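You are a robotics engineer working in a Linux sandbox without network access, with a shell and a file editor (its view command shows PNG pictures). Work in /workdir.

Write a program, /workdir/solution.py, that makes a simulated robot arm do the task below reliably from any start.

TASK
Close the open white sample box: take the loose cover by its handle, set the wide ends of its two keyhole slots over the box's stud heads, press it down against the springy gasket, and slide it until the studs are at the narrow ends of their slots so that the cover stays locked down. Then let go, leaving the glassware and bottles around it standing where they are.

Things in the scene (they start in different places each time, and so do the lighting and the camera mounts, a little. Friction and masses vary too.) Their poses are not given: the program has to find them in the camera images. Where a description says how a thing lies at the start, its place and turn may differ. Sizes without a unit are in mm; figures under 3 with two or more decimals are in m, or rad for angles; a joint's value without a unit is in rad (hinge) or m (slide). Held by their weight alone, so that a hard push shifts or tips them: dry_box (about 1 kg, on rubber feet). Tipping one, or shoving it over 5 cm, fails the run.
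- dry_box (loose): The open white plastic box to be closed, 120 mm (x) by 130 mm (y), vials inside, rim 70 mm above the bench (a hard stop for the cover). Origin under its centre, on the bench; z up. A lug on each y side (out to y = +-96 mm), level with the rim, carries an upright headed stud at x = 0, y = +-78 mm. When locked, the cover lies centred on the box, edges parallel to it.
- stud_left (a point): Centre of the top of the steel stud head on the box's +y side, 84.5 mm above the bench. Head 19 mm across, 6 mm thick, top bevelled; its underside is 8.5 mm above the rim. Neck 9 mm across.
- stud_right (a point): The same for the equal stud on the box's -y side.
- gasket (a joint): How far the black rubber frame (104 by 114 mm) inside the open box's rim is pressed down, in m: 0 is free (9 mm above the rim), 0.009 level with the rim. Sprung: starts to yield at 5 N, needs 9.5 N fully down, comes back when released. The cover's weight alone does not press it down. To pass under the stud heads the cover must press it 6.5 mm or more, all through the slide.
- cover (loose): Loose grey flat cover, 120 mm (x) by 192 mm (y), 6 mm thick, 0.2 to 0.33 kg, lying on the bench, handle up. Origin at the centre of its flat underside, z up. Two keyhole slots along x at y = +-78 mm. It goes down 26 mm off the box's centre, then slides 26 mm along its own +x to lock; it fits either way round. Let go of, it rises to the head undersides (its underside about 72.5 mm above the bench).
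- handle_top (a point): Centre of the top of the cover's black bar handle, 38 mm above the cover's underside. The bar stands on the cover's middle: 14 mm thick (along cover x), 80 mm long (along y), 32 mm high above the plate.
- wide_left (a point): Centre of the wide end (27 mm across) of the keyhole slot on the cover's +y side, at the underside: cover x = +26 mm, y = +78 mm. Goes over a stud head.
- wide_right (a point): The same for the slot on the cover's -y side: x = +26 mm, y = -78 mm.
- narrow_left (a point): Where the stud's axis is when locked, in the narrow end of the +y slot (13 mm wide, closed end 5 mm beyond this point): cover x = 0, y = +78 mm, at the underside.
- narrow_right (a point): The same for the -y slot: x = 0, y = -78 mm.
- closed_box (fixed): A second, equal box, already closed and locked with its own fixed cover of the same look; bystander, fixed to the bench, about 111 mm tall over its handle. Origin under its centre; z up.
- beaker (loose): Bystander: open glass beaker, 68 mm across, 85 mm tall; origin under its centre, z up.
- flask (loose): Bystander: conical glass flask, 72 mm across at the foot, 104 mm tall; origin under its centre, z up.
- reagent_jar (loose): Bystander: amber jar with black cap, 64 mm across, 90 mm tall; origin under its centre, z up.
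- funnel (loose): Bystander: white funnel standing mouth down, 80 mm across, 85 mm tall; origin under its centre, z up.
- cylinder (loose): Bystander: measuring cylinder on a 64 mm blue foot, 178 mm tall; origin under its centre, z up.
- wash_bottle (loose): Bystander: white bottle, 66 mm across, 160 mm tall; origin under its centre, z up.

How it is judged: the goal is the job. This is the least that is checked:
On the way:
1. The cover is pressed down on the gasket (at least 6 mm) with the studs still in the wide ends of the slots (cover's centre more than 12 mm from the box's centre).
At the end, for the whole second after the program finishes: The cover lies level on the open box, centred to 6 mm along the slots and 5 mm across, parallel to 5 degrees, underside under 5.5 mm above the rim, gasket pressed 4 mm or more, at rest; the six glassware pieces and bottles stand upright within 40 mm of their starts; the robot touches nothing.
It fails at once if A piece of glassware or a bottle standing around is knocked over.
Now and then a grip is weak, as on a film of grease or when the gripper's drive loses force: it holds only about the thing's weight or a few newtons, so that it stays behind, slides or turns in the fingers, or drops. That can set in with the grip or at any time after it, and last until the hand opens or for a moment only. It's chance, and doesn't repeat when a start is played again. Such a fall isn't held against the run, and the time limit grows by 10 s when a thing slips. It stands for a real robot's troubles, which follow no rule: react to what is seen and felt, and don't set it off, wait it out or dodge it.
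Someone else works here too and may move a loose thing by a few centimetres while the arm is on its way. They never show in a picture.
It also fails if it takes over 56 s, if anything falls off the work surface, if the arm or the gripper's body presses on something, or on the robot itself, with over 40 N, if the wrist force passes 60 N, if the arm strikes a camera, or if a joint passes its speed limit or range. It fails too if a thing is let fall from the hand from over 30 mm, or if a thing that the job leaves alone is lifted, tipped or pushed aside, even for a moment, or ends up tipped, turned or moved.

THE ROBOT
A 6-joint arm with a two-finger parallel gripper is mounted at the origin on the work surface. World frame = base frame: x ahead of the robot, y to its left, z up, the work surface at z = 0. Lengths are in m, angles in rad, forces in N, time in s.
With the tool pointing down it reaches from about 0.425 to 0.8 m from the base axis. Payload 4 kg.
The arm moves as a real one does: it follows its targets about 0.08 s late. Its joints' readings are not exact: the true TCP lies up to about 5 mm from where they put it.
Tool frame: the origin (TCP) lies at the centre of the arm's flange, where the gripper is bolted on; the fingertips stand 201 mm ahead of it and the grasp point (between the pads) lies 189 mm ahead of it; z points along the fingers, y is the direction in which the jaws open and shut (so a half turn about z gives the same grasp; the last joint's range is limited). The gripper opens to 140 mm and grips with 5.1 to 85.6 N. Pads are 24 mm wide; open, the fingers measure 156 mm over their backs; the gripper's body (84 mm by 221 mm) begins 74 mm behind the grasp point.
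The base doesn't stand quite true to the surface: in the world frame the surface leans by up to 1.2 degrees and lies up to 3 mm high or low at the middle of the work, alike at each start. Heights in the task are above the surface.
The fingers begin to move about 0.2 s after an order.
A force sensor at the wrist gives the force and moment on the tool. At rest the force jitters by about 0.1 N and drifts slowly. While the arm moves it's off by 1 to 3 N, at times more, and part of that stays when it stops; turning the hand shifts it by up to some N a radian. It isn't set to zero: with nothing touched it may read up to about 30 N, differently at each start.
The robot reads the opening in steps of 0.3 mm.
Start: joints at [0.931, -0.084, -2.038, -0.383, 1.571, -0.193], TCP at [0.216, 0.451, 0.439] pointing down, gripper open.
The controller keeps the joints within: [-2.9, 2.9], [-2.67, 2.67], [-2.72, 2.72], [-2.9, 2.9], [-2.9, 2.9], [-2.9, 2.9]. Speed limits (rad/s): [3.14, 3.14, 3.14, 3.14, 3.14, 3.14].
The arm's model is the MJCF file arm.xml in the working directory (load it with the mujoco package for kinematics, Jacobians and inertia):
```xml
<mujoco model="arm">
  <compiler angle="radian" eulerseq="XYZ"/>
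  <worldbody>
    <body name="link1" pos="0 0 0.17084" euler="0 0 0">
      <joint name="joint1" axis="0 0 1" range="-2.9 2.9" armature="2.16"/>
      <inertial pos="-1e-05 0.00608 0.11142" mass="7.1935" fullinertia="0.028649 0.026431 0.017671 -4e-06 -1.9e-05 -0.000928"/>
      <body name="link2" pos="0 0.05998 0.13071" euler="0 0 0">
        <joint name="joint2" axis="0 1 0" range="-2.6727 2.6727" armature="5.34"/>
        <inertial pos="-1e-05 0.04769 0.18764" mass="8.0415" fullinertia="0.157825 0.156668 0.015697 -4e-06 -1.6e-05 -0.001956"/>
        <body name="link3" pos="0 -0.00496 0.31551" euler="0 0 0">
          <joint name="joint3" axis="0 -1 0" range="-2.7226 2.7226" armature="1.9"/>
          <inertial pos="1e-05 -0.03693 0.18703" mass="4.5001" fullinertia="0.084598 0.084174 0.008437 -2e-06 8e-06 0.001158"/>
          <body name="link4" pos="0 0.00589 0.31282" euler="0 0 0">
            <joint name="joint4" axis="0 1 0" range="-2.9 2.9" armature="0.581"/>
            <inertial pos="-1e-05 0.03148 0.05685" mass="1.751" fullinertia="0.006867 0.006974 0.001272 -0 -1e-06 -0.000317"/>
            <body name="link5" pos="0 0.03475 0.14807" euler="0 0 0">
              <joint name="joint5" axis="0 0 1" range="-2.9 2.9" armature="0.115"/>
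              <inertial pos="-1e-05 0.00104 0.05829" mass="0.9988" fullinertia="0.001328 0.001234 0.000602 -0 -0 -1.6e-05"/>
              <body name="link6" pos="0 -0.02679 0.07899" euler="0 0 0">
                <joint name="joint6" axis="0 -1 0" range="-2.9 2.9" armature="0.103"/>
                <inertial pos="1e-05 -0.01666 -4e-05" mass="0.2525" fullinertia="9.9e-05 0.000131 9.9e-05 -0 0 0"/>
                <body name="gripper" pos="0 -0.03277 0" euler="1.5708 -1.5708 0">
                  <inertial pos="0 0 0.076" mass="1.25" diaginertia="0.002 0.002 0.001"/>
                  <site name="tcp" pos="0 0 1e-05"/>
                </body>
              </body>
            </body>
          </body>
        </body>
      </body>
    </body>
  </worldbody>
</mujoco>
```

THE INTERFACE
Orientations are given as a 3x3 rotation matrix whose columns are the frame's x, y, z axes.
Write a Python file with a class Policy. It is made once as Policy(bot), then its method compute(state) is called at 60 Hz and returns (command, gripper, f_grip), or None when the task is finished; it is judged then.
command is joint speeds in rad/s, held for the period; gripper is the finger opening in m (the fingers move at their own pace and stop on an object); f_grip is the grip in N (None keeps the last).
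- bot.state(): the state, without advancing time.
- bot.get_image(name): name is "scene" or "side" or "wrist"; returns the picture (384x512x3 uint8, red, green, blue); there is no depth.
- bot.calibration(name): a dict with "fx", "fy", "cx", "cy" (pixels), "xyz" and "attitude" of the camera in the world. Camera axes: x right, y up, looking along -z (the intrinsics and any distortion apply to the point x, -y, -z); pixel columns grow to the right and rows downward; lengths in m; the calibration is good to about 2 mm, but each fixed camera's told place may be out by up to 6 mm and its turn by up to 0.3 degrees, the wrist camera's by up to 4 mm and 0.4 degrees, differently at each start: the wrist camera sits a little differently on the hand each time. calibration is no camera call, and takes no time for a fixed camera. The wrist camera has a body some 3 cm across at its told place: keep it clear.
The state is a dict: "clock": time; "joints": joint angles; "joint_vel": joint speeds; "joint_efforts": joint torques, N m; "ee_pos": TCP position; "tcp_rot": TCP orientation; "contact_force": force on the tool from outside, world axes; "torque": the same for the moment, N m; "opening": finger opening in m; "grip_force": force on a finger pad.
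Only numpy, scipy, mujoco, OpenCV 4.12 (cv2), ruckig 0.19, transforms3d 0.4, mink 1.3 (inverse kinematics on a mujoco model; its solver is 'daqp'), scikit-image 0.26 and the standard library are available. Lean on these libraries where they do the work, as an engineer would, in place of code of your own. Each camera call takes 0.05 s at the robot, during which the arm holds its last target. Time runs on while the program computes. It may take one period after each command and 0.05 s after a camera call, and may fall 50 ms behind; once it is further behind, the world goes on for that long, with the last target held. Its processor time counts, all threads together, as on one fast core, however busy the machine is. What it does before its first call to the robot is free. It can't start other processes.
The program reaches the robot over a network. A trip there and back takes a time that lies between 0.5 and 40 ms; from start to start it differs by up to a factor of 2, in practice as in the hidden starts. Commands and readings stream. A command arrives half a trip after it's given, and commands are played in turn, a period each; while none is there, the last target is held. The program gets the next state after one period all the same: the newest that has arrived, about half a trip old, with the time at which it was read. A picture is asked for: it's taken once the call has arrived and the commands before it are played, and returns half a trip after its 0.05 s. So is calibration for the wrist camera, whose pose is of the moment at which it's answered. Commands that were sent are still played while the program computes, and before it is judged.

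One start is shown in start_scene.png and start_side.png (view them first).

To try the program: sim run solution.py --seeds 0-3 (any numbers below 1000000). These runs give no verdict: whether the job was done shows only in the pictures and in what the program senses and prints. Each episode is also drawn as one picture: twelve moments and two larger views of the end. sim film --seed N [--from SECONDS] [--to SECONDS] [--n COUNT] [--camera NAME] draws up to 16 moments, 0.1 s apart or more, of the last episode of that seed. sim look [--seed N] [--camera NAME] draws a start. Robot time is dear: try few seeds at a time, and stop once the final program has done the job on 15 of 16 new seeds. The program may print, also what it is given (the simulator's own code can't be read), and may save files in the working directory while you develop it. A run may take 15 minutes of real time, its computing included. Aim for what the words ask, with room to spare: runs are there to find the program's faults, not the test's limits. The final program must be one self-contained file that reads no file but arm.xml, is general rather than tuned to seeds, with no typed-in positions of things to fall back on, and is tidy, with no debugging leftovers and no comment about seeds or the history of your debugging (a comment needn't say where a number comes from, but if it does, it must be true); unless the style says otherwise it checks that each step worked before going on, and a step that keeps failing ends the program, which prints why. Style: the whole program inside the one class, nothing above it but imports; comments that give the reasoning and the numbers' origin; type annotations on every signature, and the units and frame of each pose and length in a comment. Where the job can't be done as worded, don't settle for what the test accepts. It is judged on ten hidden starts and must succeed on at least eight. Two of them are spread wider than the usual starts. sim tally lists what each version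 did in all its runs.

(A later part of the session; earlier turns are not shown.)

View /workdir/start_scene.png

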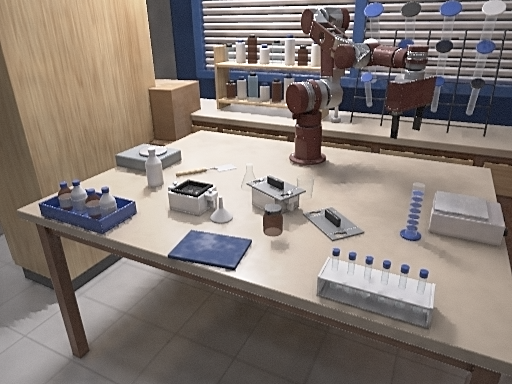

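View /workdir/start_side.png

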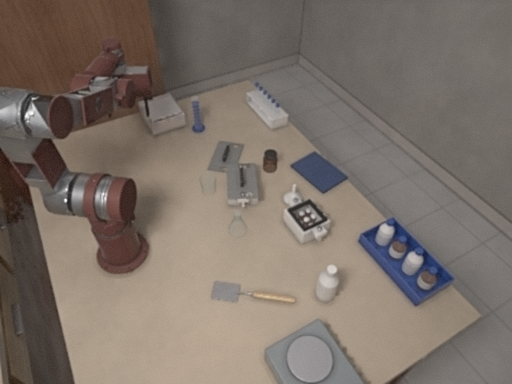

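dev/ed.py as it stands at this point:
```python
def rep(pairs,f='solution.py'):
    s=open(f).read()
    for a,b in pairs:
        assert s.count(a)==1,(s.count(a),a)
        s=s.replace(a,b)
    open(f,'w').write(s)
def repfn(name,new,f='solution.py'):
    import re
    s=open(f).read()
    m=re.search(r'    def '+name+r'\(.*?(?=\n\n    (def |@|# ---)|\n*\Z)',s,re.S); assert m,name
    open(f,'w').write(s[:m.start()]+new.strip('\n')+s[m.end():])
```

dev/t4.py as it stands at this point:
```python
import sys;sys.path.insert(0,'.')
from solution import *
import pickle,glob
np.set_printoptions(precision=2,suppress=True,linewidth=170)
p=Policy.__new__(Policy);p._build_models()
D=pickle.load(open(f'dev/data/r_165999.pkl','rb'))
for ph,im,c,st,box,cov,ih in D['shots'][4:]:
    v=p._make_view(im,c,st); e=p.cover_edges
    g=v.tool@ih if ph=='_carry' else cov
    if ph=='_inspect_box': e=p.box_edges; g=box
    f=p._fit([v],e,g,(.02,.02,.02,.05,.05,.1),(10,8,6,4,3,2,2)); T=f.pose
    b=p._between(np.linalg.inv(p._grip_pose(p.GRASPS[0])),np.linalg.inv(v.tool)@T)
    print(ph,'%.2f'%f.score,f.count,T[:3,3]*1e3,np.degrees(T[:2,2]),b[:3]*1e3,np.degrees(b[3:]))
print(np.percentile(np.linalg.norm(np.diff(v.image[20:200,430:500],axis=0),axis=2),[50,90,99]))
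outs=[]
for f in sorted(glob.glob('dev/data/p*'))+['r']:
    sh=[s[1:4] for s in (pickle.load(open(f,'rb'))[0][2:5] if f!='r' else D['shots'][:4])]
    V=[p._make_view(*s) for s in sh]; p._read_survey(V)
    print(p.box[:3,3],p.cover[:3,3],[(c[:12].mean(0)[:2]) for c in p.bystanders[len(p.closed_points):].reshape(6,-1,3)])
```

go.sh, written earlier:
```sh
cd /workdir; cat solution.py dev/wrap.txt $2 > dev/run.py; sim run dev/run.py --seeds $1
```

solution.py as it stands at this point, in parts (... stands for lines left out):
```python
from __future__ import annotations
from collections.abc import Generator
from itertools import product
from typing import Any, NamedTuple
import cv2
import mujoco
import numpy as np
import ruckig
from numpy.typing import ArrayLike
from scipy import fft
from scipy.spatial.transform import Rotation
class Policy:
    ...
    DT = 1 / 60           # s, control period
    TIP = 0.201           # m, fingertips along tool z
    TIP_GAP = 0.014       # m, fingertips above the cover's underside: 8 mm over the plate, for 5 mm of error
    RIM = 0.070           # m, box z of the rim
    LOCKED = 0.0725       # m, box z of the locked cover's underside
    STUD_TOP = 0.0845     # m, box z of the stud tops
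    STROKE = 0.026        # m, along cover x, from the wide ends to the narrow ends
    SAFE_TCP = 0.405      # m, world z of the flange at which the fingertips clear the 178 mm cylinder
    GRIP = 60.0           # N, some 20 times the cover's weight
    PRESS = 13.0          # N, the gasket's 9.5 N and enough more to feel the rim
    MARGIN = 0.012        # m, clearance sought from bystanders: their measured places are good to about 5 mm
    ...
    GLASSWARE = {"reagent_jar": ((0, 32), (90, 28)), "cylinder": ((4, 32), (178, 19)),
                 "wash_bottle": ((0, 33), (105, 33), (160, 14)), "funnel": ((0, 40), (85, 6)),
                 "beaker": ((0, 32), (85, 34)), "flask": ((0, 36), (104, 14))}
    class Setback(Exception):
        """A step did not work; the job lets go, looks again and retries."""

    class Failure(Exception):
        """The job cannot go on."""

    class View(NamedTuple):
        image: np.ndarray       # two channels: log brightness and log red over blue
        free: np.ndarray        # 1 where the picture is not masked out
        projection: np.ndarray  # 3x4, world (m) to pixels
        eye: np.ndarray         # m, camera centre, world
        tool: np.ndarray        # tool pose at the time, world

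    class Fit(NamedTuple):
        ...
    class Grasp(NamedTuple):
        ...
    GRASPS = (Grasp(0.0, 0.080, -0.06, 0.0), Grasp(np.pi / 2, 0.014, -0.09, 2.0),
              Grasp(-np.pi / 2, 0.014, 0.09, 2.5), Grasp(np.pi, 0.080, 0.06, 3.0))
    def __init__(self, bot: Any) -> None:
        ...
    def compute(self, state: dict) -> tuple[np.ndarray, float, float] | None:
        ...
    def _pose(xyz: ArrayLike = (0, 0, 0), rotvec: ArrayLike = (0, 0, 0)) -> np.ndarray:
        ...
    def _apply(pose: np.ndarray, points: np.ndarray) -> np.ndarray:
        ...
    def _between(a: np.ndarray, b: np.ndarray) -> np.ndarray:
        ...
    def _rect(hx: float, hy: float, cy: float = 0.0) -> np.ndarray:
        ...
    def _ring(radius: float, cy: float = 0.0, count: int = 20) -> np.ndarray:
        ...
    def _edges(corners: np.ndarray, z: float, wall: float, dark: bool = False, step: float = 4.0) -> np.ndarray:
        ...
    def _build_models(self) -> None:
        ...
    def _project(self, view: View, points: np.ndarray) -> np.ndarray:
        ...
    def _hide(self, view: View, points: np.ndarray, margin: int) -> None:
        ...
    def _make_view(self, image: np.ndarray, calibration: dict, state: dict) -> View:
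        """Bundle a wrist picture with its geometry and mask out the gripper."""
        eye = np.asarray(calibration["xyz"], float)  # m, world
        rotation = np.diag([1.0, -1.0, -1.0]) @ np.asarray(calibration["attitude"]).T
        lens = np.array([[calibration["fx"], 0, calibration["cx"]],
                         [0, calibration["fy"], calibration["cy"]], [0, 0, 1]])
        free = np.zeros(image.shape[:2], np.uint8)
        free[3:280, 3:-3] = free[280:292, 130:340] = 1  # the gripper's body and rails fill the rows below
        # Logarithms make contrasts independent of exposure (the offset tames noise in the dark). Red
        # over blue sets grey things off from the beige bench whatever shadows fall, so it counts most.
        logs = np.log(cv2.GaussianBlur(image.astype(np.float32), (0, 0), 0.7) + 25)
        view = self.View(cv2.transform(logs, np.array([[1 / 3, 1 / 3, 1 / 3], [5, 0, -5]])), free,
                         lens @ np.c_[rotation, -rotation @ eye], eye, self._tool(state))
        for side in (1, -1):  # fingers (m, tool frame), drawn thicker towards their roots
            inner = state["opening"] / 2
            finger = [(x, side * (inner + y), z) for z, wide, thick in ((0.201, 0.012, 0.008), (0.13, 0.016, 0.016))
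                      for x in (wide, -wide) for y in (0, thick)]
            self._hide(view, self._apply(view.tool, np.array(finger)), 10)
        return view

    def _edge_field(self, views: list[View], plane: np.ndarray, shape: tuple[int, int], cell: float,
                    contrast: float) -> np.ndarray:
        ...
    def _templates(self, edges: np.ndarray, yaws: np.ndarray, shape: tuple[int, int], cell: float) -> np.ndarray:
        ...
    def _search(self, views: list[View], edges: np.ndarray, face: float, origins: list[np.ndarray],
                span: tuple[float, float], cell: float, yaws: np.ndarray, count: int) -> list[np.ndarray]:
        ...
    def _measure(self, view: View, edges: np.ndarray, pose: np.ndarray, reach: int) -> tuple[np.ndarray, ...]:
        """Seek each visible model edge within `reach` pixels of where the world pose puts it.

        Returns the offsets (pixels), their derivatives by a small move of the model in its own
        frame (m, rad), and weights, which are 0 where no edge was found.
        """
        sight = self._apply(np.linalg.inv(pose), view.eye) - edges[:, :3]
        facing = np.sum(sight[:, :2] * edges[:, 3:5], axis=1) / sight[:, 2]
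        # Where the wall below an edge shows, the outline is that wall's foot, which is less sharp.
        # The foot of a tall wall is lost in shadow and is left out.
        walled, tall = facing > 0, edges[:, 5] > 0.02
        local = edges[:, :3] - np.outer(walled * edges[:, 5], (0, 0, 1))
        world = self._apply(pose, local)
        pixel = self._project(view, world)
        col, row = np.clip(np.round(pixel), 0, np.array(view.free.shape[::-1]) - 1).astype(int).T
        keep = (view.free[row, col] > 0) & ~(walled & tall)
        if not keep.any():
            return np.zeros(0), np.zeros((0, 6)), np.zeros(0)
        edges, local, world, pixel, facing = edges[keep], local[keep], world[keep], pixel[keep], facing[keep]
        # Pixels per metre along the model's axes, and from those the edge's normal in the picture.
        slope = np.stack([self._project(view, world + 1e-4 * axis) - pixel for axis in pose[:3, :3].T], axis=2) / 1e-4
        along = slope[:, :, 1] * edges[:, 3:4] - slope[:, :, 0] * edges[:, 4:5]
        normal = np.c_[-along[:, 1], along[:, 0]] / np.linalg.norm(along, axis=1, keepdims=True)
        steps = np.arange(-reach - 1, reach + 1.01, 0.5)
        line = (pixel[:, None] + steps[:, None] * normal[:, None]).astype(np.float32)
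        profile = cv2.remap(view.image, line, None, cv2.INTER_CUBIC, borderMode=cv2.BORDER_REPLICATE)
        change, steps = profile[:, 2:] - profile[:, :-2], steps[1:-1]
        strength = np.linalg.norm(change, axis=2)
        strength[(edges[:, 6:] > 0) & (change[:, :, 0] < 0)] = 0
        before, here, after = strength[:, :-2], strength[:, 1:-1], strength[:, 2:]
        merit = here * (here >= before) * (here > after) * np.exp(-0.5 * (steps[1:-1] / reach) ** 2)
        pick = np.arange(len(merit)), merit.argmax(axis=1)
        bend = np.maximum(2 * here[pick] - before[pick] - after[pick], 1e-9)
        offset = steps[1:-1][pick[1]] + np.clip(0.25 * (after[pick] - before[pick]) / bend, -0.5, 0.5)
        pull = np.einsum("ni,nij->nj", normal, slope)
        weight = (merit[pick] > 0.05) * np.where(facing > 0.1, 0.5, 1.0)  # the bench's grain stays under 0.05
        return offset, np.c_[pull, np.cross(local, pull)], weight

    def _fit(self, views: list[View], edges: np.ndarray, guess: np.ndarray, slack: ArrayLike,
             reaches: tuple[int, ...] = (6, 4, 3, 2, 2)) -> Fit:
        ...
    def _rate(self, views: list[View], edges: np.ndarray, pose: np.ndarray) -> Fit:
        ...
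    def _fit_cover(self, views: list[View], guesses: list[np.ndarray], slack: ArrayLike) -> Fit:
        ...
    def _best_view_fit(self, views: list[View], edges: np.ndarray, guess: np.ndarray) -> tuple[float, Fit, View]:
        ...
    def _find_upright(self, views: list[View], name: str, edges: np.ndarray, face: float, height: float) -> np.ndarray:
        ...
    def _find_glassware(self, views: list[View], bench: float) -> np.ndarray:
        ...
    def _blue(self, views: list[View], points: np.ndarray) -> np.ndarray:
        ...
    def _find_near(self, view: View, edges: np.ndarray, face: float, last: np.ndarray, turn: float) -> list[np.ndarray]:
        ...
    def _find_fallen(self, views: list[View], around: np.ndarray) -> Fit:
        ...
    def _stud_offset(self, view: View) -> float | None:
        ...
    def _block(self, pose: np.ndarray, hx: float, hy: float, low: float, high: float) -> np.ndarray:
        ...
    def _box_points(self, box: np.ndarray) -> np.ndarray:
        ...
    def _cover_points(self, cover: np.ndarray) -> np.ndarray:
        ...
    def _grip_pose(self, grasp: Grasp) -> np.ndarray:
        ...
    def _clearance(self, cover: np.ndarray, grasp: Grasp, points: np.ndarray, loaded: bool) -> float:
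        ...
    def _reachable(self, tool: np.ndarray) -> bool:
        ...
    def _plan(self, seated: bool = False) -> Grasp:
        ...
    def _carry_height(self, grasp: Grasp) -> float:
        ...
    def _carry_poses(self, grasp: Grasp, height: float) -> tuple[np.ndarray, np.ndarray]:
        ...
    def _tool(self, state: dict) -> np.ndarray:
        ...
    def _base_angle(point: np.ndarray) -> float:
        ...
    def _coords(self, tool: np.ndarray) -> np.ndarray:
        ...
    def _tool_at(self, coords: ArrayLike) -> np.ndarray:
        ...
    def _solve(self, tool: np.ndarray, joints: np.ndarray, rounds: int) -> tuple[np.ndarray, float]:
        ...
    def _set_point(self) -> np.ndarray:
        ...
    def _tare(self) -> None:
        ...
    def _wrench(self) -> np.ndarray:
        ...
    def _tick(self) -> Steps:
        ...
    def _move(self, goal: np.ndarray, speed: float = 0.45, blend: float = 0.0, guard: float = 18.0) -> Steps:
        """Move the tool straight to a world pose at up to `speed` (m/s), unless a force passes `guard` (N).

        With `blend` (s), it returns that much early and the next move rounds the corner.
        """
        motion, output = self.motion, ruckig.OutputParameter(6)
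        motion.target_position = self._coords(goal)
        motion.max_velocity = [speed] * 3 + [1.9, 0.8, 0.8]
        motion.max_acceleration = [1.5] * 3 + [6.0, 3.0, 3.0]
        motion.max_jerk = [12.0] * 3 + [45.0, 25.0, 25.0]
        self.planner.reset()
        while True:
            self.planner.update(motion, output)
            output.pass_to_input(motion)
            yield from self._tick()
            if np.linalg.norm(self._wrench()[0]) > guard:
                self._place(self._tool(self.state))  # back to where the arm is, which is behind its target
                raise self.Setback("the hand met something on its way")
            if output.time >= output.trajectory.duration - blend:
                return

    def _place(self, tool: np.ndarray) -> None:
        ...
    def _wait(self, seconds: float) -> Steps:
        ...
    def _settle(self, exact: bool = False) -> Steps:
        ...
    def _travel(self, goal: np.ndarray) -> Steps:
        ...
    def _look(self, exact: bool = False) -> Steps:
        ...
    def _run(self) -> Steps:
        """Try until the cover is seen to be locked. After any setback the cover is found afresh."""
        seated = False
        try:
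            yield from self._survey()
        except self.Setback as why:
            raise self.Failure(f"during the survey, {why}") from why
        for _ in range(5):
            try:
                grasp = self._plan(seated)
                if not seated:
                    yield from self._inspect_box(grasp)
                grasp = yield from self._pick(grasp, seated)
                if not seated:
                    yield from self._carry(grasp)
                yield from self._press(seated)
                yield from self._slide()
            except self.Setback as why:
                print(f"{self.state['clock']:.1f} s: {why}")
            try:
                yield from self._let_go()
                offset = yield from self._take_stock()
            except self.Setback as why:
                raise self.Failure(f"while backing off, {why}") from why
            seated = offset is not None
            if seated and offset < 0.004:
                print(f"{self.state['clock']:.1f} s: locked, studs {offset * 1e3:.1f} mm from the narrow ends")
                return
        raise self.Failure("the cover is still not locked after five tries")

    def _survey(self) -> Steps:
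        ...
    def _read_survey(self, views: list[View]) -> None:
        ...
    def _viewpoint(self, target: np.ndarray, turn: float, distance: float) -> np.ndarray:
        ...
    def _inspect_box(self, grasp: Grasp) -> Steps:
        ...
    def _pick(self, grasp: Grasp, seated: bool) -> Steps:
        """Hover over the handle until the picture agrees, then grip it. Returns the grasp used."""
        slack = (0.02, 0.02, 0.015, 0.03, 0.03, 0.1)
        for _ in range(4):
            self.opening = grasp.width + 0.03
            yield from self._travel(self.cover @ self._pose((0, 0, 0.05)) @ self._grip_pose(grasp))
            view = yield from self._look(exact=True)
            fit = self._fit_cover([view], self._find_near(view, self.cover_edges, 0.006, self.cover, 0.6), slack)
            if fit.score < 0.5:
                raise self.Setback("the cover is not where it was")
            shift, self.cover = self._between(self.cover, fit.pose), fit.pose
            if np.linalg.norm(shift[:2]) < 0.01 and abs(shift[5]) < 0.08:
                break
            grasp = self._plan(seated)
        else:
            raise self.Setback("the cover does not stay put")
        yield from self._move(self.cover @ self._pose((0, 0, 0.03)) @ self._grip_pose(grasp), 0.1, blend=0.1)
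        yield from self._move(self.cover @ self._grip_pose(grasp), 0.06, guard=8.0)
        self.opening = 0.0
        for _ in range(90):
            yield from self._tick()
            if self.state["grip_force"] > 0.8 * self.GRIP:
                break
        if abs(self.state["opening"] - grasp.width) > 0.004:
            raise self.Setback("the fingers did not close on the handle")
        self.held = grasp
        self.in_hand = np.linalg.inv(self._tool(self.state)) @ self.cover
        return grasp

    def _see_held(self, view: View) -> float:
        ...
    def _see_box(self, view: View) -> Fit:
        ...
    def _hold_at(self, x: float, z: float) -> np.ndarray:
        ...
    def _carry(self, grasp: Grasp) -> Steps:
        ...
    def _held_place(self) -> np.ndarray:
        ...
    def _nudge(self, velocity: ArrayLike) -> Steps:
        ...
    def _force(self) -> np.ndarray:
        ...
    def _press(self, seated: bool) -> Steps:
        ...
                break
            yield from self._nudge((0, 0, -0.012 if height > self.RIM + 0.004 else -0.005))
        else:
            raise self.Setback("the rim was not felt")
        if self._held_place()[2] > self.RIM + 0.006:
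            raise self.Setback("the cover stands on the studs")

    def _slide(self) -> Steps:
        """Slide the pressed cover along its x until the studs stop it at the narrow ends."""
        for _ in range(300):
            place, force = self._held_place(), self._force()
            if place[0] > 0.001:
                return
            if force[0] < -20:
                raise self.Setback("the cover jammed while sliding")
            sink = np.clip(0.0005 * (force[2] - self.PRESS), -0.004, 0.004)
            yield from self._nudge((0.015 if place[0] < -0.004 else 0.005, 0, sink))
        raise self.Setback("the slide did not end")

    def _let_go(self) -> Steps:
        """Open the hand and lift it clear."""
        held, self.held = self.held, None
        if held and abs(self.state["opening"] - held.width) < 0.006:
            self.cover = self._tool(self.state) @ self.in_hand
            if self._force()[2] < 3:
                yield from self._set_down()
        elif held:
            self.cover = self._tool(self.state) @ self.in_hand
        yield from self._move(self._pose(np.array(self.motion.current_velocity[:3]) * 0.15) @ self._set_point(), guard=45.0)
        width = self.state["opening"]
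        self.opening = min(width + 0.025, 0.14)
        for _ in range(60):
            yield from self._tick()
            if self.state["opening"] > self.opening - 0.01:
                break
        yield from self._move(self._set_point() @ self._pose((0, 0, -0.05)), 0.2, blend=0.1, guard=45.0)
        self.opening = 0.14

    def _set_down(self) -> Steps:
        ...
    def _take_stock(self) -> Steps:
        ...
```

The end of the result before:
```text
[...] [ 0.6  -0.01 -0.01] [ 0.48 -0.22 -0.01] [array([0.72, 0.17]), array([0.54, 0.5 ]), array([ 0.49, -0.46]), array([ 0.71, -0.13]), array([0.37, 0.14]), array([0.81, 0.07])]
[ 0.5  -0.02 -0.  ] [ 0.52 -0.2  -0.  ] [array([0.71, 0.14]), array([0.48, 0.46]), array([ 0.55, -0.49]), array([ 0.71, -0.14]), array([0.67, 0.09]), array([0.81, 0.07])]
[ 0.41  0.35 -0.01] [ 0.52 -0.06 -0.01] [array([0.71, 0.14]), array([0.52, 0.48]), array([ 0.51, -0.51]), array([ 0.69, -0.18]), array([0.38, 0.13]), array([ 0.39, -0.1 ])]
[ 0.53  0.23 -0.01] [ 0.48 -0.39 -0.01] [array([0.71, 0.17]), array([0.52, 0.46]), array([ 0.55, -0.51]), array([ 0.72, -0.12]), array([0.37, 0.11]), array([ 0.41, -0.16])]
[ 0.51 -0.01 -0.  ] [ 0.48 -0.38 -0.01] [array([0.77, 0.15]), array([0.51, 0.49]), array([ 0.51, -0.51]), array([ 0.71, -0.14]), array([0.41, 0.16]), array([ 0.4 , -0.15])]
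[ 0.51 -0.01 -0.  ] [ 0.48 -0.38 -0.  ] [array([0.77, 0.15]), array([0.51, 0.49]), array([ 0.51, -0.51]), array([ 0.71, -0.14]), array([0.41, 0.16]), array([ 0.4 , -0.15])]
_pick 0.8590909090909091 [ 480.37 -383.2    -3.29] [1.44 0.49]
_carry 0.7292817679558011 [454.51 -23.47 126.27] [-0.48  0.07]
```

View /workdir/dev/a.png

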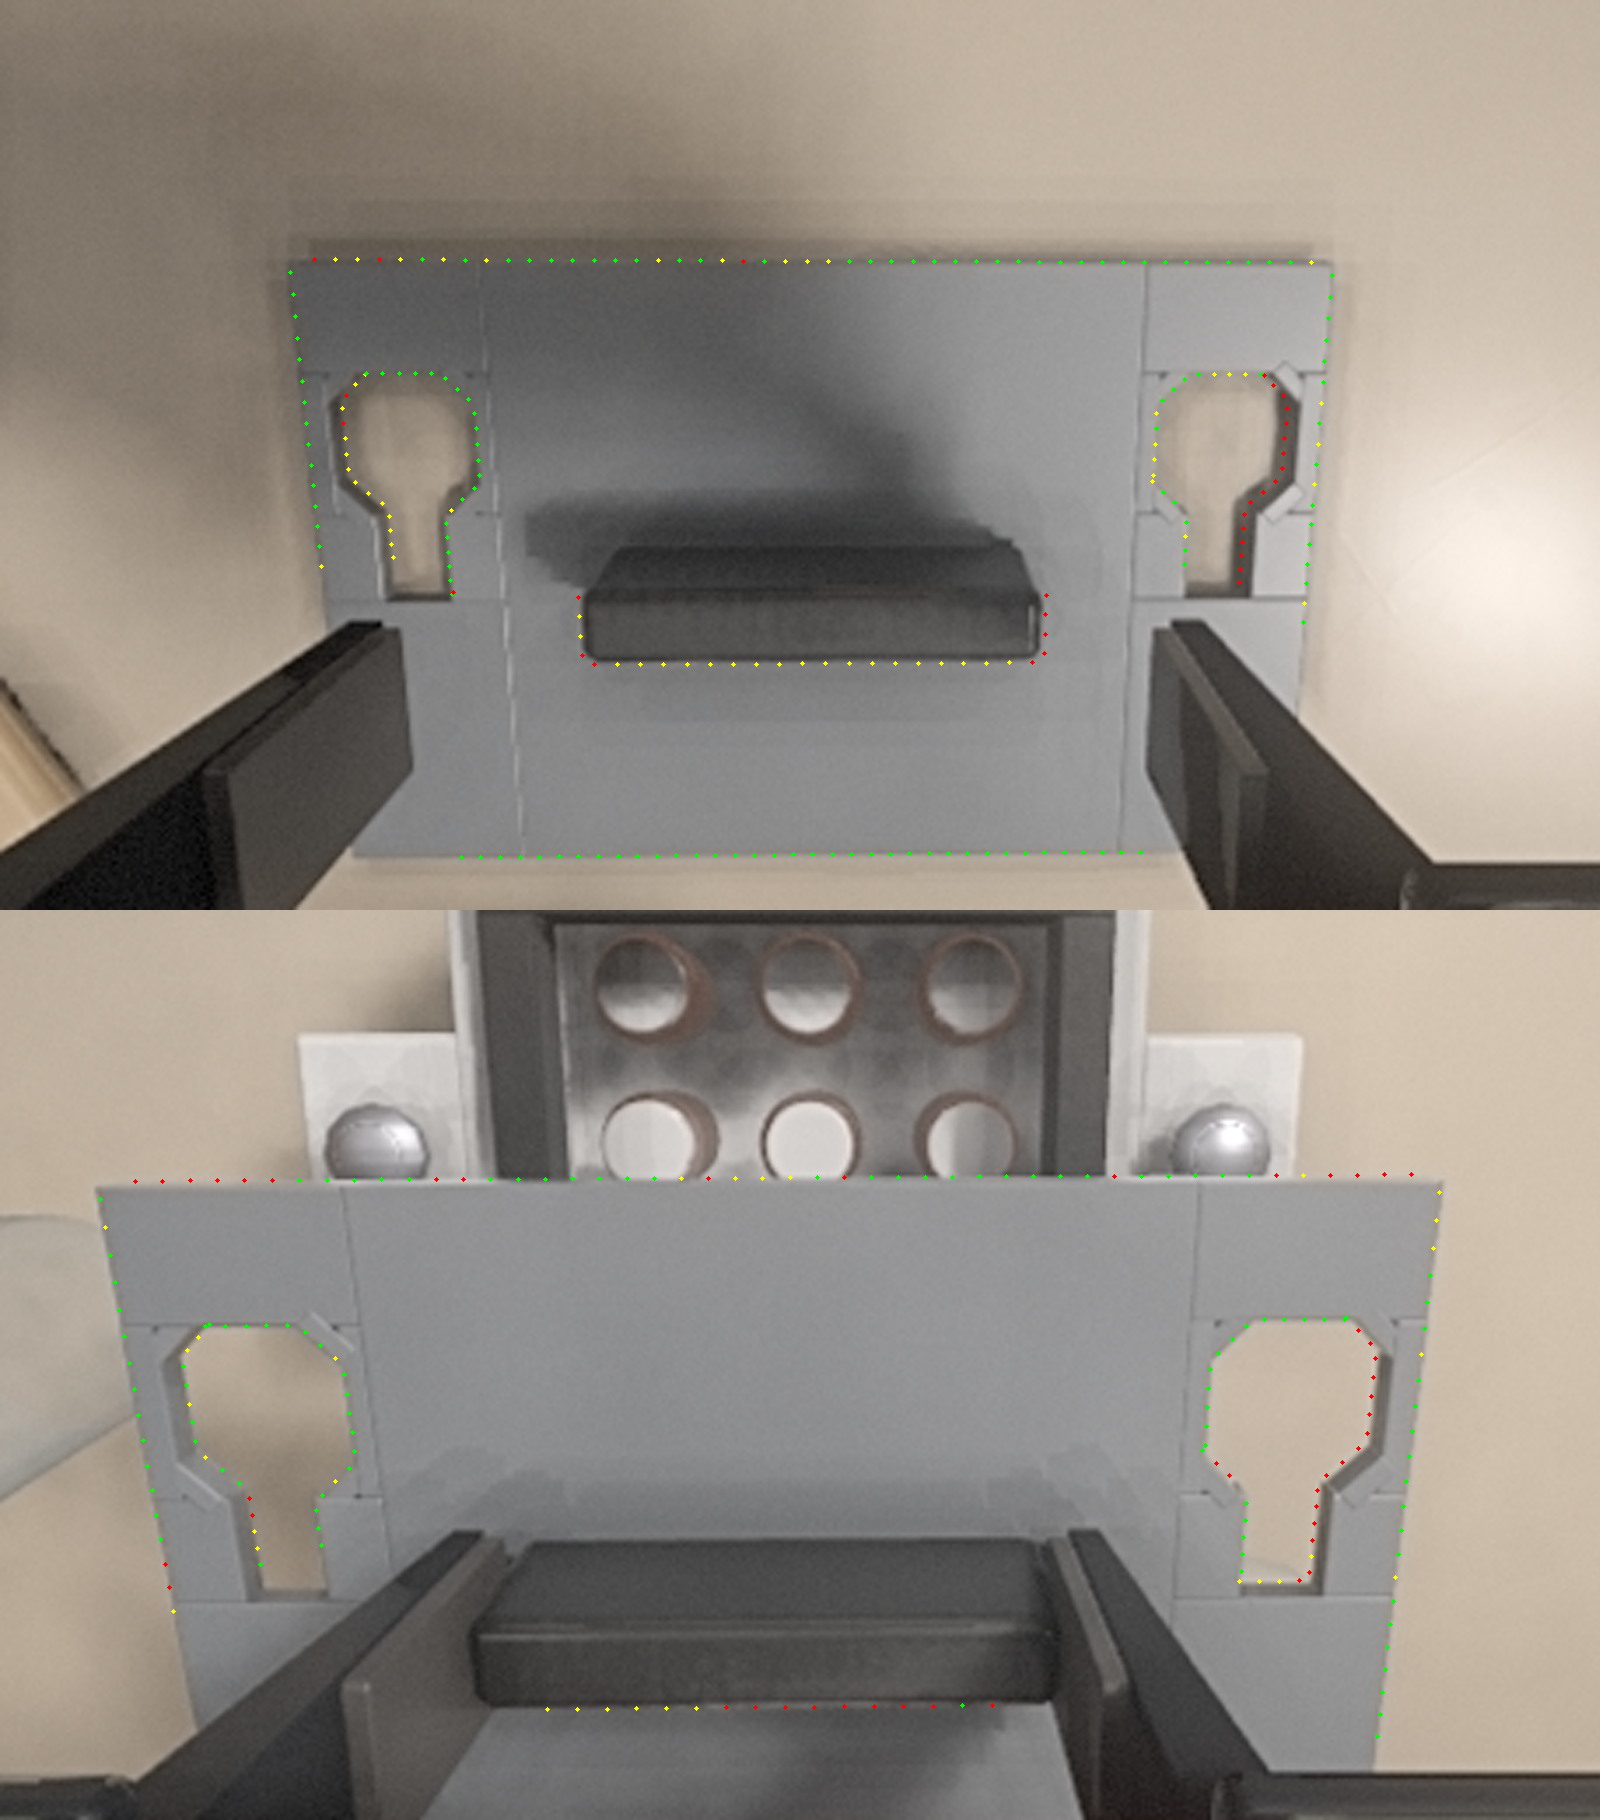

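```bash
cd /workdir; python - <<'E'
import sys;sys.path.insert(0,'dev')
from ed import *
rep([("""        # Logarithms make contrasts independent of exposure (the offset tames noise in the dark). Red
        # over blue sets grey things off from the beige bench whatever shadows fall, so it counts most.
        logs = np.log(cv2.GaussianBlur(image.astype(np.float32), (0, 0), 0.7) + 25)
        view = self.View(cv2.transform(logs, np.array([[1 / 3, 1 / 3, 1 / 3], [5, 0, -5]])), free,
""","""        # Ratios make contrasts independent of exposure (the offset tames noise in the dark). Red over
        # blue sets grey things off from the beige bench whatever shadows fall, so it counts most.
        red, green, blue = cv2.split(cv2.GaussianBlur(image.astype(np.float32), (0, 0), 0.7) + 25)
        view = self.View(cv2.merge([green / np.median(green[:280:4, ::4]), 5 * np.log(red / blue)]), free,
"""),
("log brightness and log red over blue","relative brightness, and log of red over blue"),
("""        # Where the wall below an edge shows, the outline is that wall's foot, which is less sharp.
        # The foot of a tall wall is lost in shadow and is left out.
        walled, tall = facing > 0, edges[:, 5] > 0.02
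        local = edges[:, :3] - np.outer(walled * edges[:, 5], (0, 0, 1))
""","""        # Where the wall below an edge shows, the light decides whether its top or its foot stands
        # out, so anywhere on a low wall counts as a match. Edges above tall walls are left out.
        walled, tall = facing > 0, edges[:, 5] > 0.02
        local = edges[:, :3] - np.outer(walled * edges[:, 5] / 2, (0, 0, 1))
"""),
("edges, local, world, pixel, facing = edges[keep], local[keep], world[keep], pixel[keep], facing[keep]","edges, local, world, pixel, walled = edges[keep], local[keep], world[keep], pixel[keep], walled[keep]"),
("""        weight = (merit[pick] > 0.05) * np.where(facing > 0.1, 0.5, 1.0)  # the bench's grain stays under 0.05
        return offset, np.c_[pull, np.cross(local, pull)], weight
""","""        play = walled * np.abs(pull[:, 2]) * edges[:, 5] / 2  # pixels, half the wall's width
        weight = (merit[pick] > 0.04) / (1 + 4 * play ** 2)  # the bench's grain stays under 0.04
        return offset - np.clip(offset, -play, play), np.c_[pull, np.cross(local, pull)], weight
"""),
("""        motion.max_acceleration = [1.5] * 3 + [6.0, 3.0, 3.0]
        motion.max_jerk = [12.0] * 3 + [45.0, 25.0, 25.0]
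""","""        motion.max_acceleration = [1.1] * 3 + [5.0, 2.0, 2.0]
        # The arm rings with a period near 0.28 s; ramping the acceleration over that time leaves it still.
        motion.max_jerk = [a / 0.28 for a in motion.max_acceleration]
"""),
("""        yield from self._move(self.cover @ self._pose((0, 0, 0.03)) @ self._grip_pose(grasp), 0.1, blend=0.1)
        yield from self._move(self.cover @ self._grip_pose(grasp), 0.06, guard=8.0)
""","""        yield from self._move(self.cover @ self._pose((0, 0, 0.03)) @ self._grip_pose(grasp), 0.1, blend=0.25)
        yield from self._move(self.cover @ self._grip_pose(grasp), 0.06, guard=8.0)
"""),
("""        yield from self._move(self._pose(np.array(self.motion.current_velocity[:3]) * 0.15) @ self._set_point(), guard=45.0)
""","""        yield from self._move(self._pose(np.array(self.motion.current_velocity[:3]) * 0.2) @ self._set_point(), guard=45.0)
        for _ in range(30):  # ease off, or the fingertips may drag on the plate as they open
            if self._force()[2] < 5:
                break
            yield from self._nudge((0, 0, 0.01))
"""),
("offset < 0.004","offset < 0.003"),
])
repfn('_slide','''
    def _slide(self) -> Steps:
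        """Slide the pressed cover along its x until the studs stop it at the narrow ends."""
        drag = []  # N, friction met so far
        for _ in range(300):
            place, force = self._held_place(), self._force()
            if place[0] < -0.004 or not drag:
                drag.append(-force[0])
            elif -force[0] > max(drag[-20:]) + 4 or place[0] > 0.003:
                return  # the stop lies at 0.5 mm; without it, the handle has slipped, as the final look will show
            if force[0] < -20:
                raise self.Setback("the cover jammed while sliding")
            sink = np.clip(0.0005 * (force[2] - self.PRESS), -0.004, 0.004)
            yield from self._nudge((0.015 if place[0] < -0.005 else 0.005, 0, sink))
        raise self.Setback("the slide did not end")
''')
E
python dev/t4.py; sh dev/go.sh 0-3
```

```text
_inspect_box 0.93 414 [509.28  -7.03  -4.84] [1.71 0.06] [  41.09  -15.89 -180.81] [1.25 1.19 0.06]
_pick 0.95 210 [ 478.23 -382.17   -3.54] [1.18 0.64] [ -9.54   2.65 -61.57] [ 0.65 -0.73 -0.27]
_carry 0.90 177 [ 480.55 -382.01    9.54] [1.79 1.36] [-3.6  -0.52 -6.77] [-0.53 -0.9   0.73]
_take_stock 0.99 270 [ 480.15 -382.89   -3.5 ] [1.12 0.72] [  41.81  -18.25 -118.79] [ 1.08  0.76 -0.06]
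_inspect_box 0.97 398 [509.25  -7.35  -4.53] [1.76 0.24] [  45.16  -17.52 -174.39] [-0.21  0.2   0.  ]
_pick 0.95 220 [ 480.29 -383.09   -3.24] [1.2  0.61] [ -0.73  -1.82 -53.23] [ 1.28 -0.15 -0.19]
_carry 0.91 181 [ 478.6  -383.05    9.51] [1.71 1.59] [ 0.21  0.27 -1.92] [ 1.12 -2.37  0.23]
_carry 0.92 180 [454.64 -23.45 125.99] [-1.14  0.04] [ 0.5   0.38 -2.15] [ 0.58 -3.7   0.27]
_carry 0.92 180 [487.09 -14.26  88.13] [0.9  0.46] [ 0.45  0.51 -2.  ] [ 0.43 -3.54  0.15]
_take_stock 0.85 265 [507.97  -6.23  67.72] [ 1.81 -0.53] [  42.49  -15.92 -102.41] [0.88 1.38 0.39]
[0.   0.01 0.01]
[ 0.48 -0.36 -0.  ] [ 0.51 -0.09 -0.01] [array([0.7 , 0.17]), array([0.52, 0.52]), array([ 0.52, -0.51]), array([ 0.71, -0.08]), array([0.36, 0.16]), array([0.8 , 0.07])]
[ 0.6  -0.01 -0.01] [ 0.48 -0.22 -0.01] [array([0.72, 0.17]), array([0.54, 0.5 ]), array([ 0.49, -0.46]), array([ 0.71, -0.13]), array([0.37, 0.14]), array([0.81, 0.07])]
[ 0.5  -0.02 -0.  ] [ 0.52 -0.2  -0.  ] [array([0.71, 0.14]), array([0.49, 0.45]), array([ 0.55, -0.49]), array([ 0.71, -0.14]), array([0.67, 0.09]), array([0.81, 0.07])]
[ 0.41  0.35 -0.01] [ 0.52 -0.06 -0.01] [array([0.71, 0.14]), array([0.52, 0.48]), array([ 0.51, -0.51]), array([ 0.69, -0.18]), array([0.39, 0.13]), array([ 0.39, -0.1 ])]
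[ 0.53  0.23 -0.01] [ 0.48 -0.39 -0.01] [array([0.7 , 0.17]), array([0.52, 0.46]), array([ 0.55, -0.51]), array([ 0.72, -0.12]), array([0.37, 0.11]), array([ 0.41, -0.16])]
[ 0.51 -0.01 -0.  ] [ 0.48 -0.38 -0.01] [array([0.77, 0.15]), array([0.51, 0.49]), array([ 0.51, -0.51]), array([ 0.71, -0.14]), array([0.41, 0.16]), array([ 0.4 , -0.15])]
[ 0.51 -0.01  0.  ] [ 0.48 -0.38 -0.01] [array([0.77, 0.15]), array([0.51, 0.49]), array([ 0.51, -0.51]), array([ 0.71, -0.14]), array([0.41, 0.16]), array([ 0.4 , -0.15])]
seed 0: ran (26.85 s, 1.07 s of it while the program computed)
  peaks (forces smoothed over 0.04 s; joint_speed as a share of its limit): {'wrist_N': 18.52, 'joint_speed': 0.62}
  printed:
    [6.3] plan 0.0 box [ 476.7 -361.1   -4.4] yaw -22.3 n [0.59, -0.18] cover [507.4 -86.8  -6.8] yaw -35.6 n [0.76, -0.4]
    [13.4] height 0.105 cover [508.5 -90.1  -4.6] yaw -35.7 n [0.99, -1.14] box [ 477.  -362.5   -2.5] yaw -22.3 n [1.0, -0.85]
    [14.1] held [ 0.7 -0.4  0.9] [-0.  -0.1 -0. ] slip 1.3 sc 0.94
    [16.5] held [ 0.6 -0.3  1. ] [-0.   0.2 -0. ] slip 0.5 sc 0.95
    [16.5] seebox [ 0.1 -0.2  0.5] [ 0.  -0.   0.1] 0.93 203
    [17.8] held [ 0.5 -0.2  0.8] [ 0.   0.2 -0.1] slip 0.4 sc 0.96
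    [17.8] seebox [-0.3 -0.4  0. ] [-0.  -0.  -0.2] 0.95 117
    [25.5] stud 0.002288040438624961 cover in box [-0.4  0.8 70.9] [-0.3  0.2 -0. ]
    25.5 s: locked, studs 2.3 mm from the narrow ends
    [25.5] tag 164147
seed 1: ran (28.61 s, 0.97 s of it while the program computed)
  peaks (forces smoothed over 0.04 s; joint_speed as a share of its limit): {'wrist_N': 12.53, 'joint_speed': 0.75}
  printed:
    [6.3] plan 0.0 box [601.8  -5.4  -4.2] yaw -159.6 n [0.76, -0.19] cover [ 475.1 -216.1   -8.5] yaw -112.3 n [1.18, -0.18]
    [14.1] height 0.105 cover [ 482.8 -221.5   -4.2] yaw -112.4 n [0.02, -0.27] box [609.5 -14.8  -6.6] yaw -159.5 n [0.66, -0.16]
    [14.8] held [0.2 3.4 1.4] [-0.   0.4  0.2] slip 3.6 sc 0.91
    [17.2] held [0.4 3.7 1.1] [-0.1 -0.2  0.2] slip 1.1 sc 0.91
    [17.2] seebox [-0.3  0.3  0.7] [ 0.  -0.  -0.1] 0.89 195
    [18.6] held [0.5 3.6 1.1] [-0.1 -0.1  0.1] slip 0.3 sc 0.89
    [18.6] seebox [ 0.3 -0.4  0.1] [-0.   0.   0.2] 0.92 141
    [27.2] stud -0.000911815127073945 cover in box [ 6.2  0.3 71.6] [0.7 0.3 0.3]
    27.2 s: locked, studs -0.9 mm from the narrow ends
    [27.2] tag 164379
seed 2: ran (30.65 s, 1.2 s of it while the program computed)
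  peaks (forces smoothed over 0.04 s; joint_speed as a share of its limit): {'wrist_N': 19.54, 'joint_speed': 0.62}; upsets: ['cover was moved 19 mm at 12.8 s']
  printed:
    [6.3] plan 0.0 box [408.3 350.4  -4.3] yaw -19.2 n [0.84, 0.08] cover [523.9 -63.4  -9.6] yaw -146.8 n [0.55, -0.19]
    [14.0] plan 0.0 box [407.1 352.7  -7.3] yaw -19.2 n [1.17, 0.07] cover [547.1 -72.9  -5.4] yaw -146.9 n [-1.24, -1.76]
    [16.6] height 0.105 cover [547.3 -72.8  -6.2] yaw -146.8 n [0.67, -0.41] box [407.1 352.7  -7.3] yaw -19.2 n [1.17, 0.07]
    [17.3] held [0.6 0.6 0.1] [ 0.3  0.5 -0.3] slip 1.6 sc 0.92
    [20.3] held [ 0.5  0.6 -0.1] [ 0.4 -0.4 -0.1] slip 1.4 sc 0.92
    [20.3] seebox [ 0.4 -0.1  0. ] [ 0.  -0.   0.1] 0.92 201
    [21.5] held [ 0.5  0.5 -0.3] [ 0.6  0.3 -0.2] slip 1.0 sc 0.89
    [21.5] seebox [-0.3  0.2  0.3] [ 0.   0.  -0.2] 0.93 141
    [29.3] stud -0.00025193259887423824 cover in box [ 0.3  1.1 72.3] [0.1 0.5 0.1]
    29.3 s: locked, studs -0.3 mm from the narrow ends
    [29.3] tag 166060
seed 3: ran (31.07 s, 1.18 s of it while the program computed)
  peaks (forces smoothed over 0.04 s; joint_speed as a share of its limit): {'wrist_N': 12.37, 'joint_speed': 0.67}; upsets: ['cover was moved 25 mm at 8.3 s']
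  printed:
    [6.3] plan 0.0 box [505.2 -24.9   2.4] yaw 3.4 n [0.43, 0.02] cover [ 522.3 -197.8   -4.1] yaw -91.1 n [0.5, -0.94]
    [12.5] plan 0.0 box [502.6 -26.   -3.5] yaw 3.4 n [1.55, 0.04] cover [ 509.5 -181.2   -2.6] yaw -91.0 n [0.04, -1.27]
    [14.9] height 0.105 cover [ 509.8 -181.6   -3.2] yaw -91.0 n [0.47, -0.54] box [502.6 -26.   -3.5] yaw 3.4 n [1.55, 0.04]
    [15.6] held [-0.1  1.   1. ] [0.1 0.2 0.1] slip 1.2 sc 0.96
    [18.2] held [ 5.5  1.3 -0.8] [  0.8 -10.5  -0.1] slip 15.3 sc 0.95
    [18.2] seebox [ 0.3 -0.6  0.4] [ 0.  -0.   0.1] 0.90 187
    [20.0] held [ 5.5  1.3 -0.8] [  0.8 -10.7  -0.2] slip 0.4 sc 0.96
    [20.0] seebox [ 0.6 -0.5  0.6] [ 0.  -0.   0.5] 0.65 113
    [29.7] stud 0.0003581054820193108 cover in box [-2.8  1.2 71.6] [0.2 2.5 0.3]
    29.7 s: locked, studs 0.4 mm from the narrow ends
    [29.7] tag 165984
seed 0 drawn, picture: /workdir/pics/film_12_0.png
seed 1 drawn, picture: /workdir/pics/film_12_1.png
seed 2 drawn, picture: /workdir/pics/film_12_2.png
seed 3 drawn, picture: /workdir/pics/film_12_3.png
4 run
```

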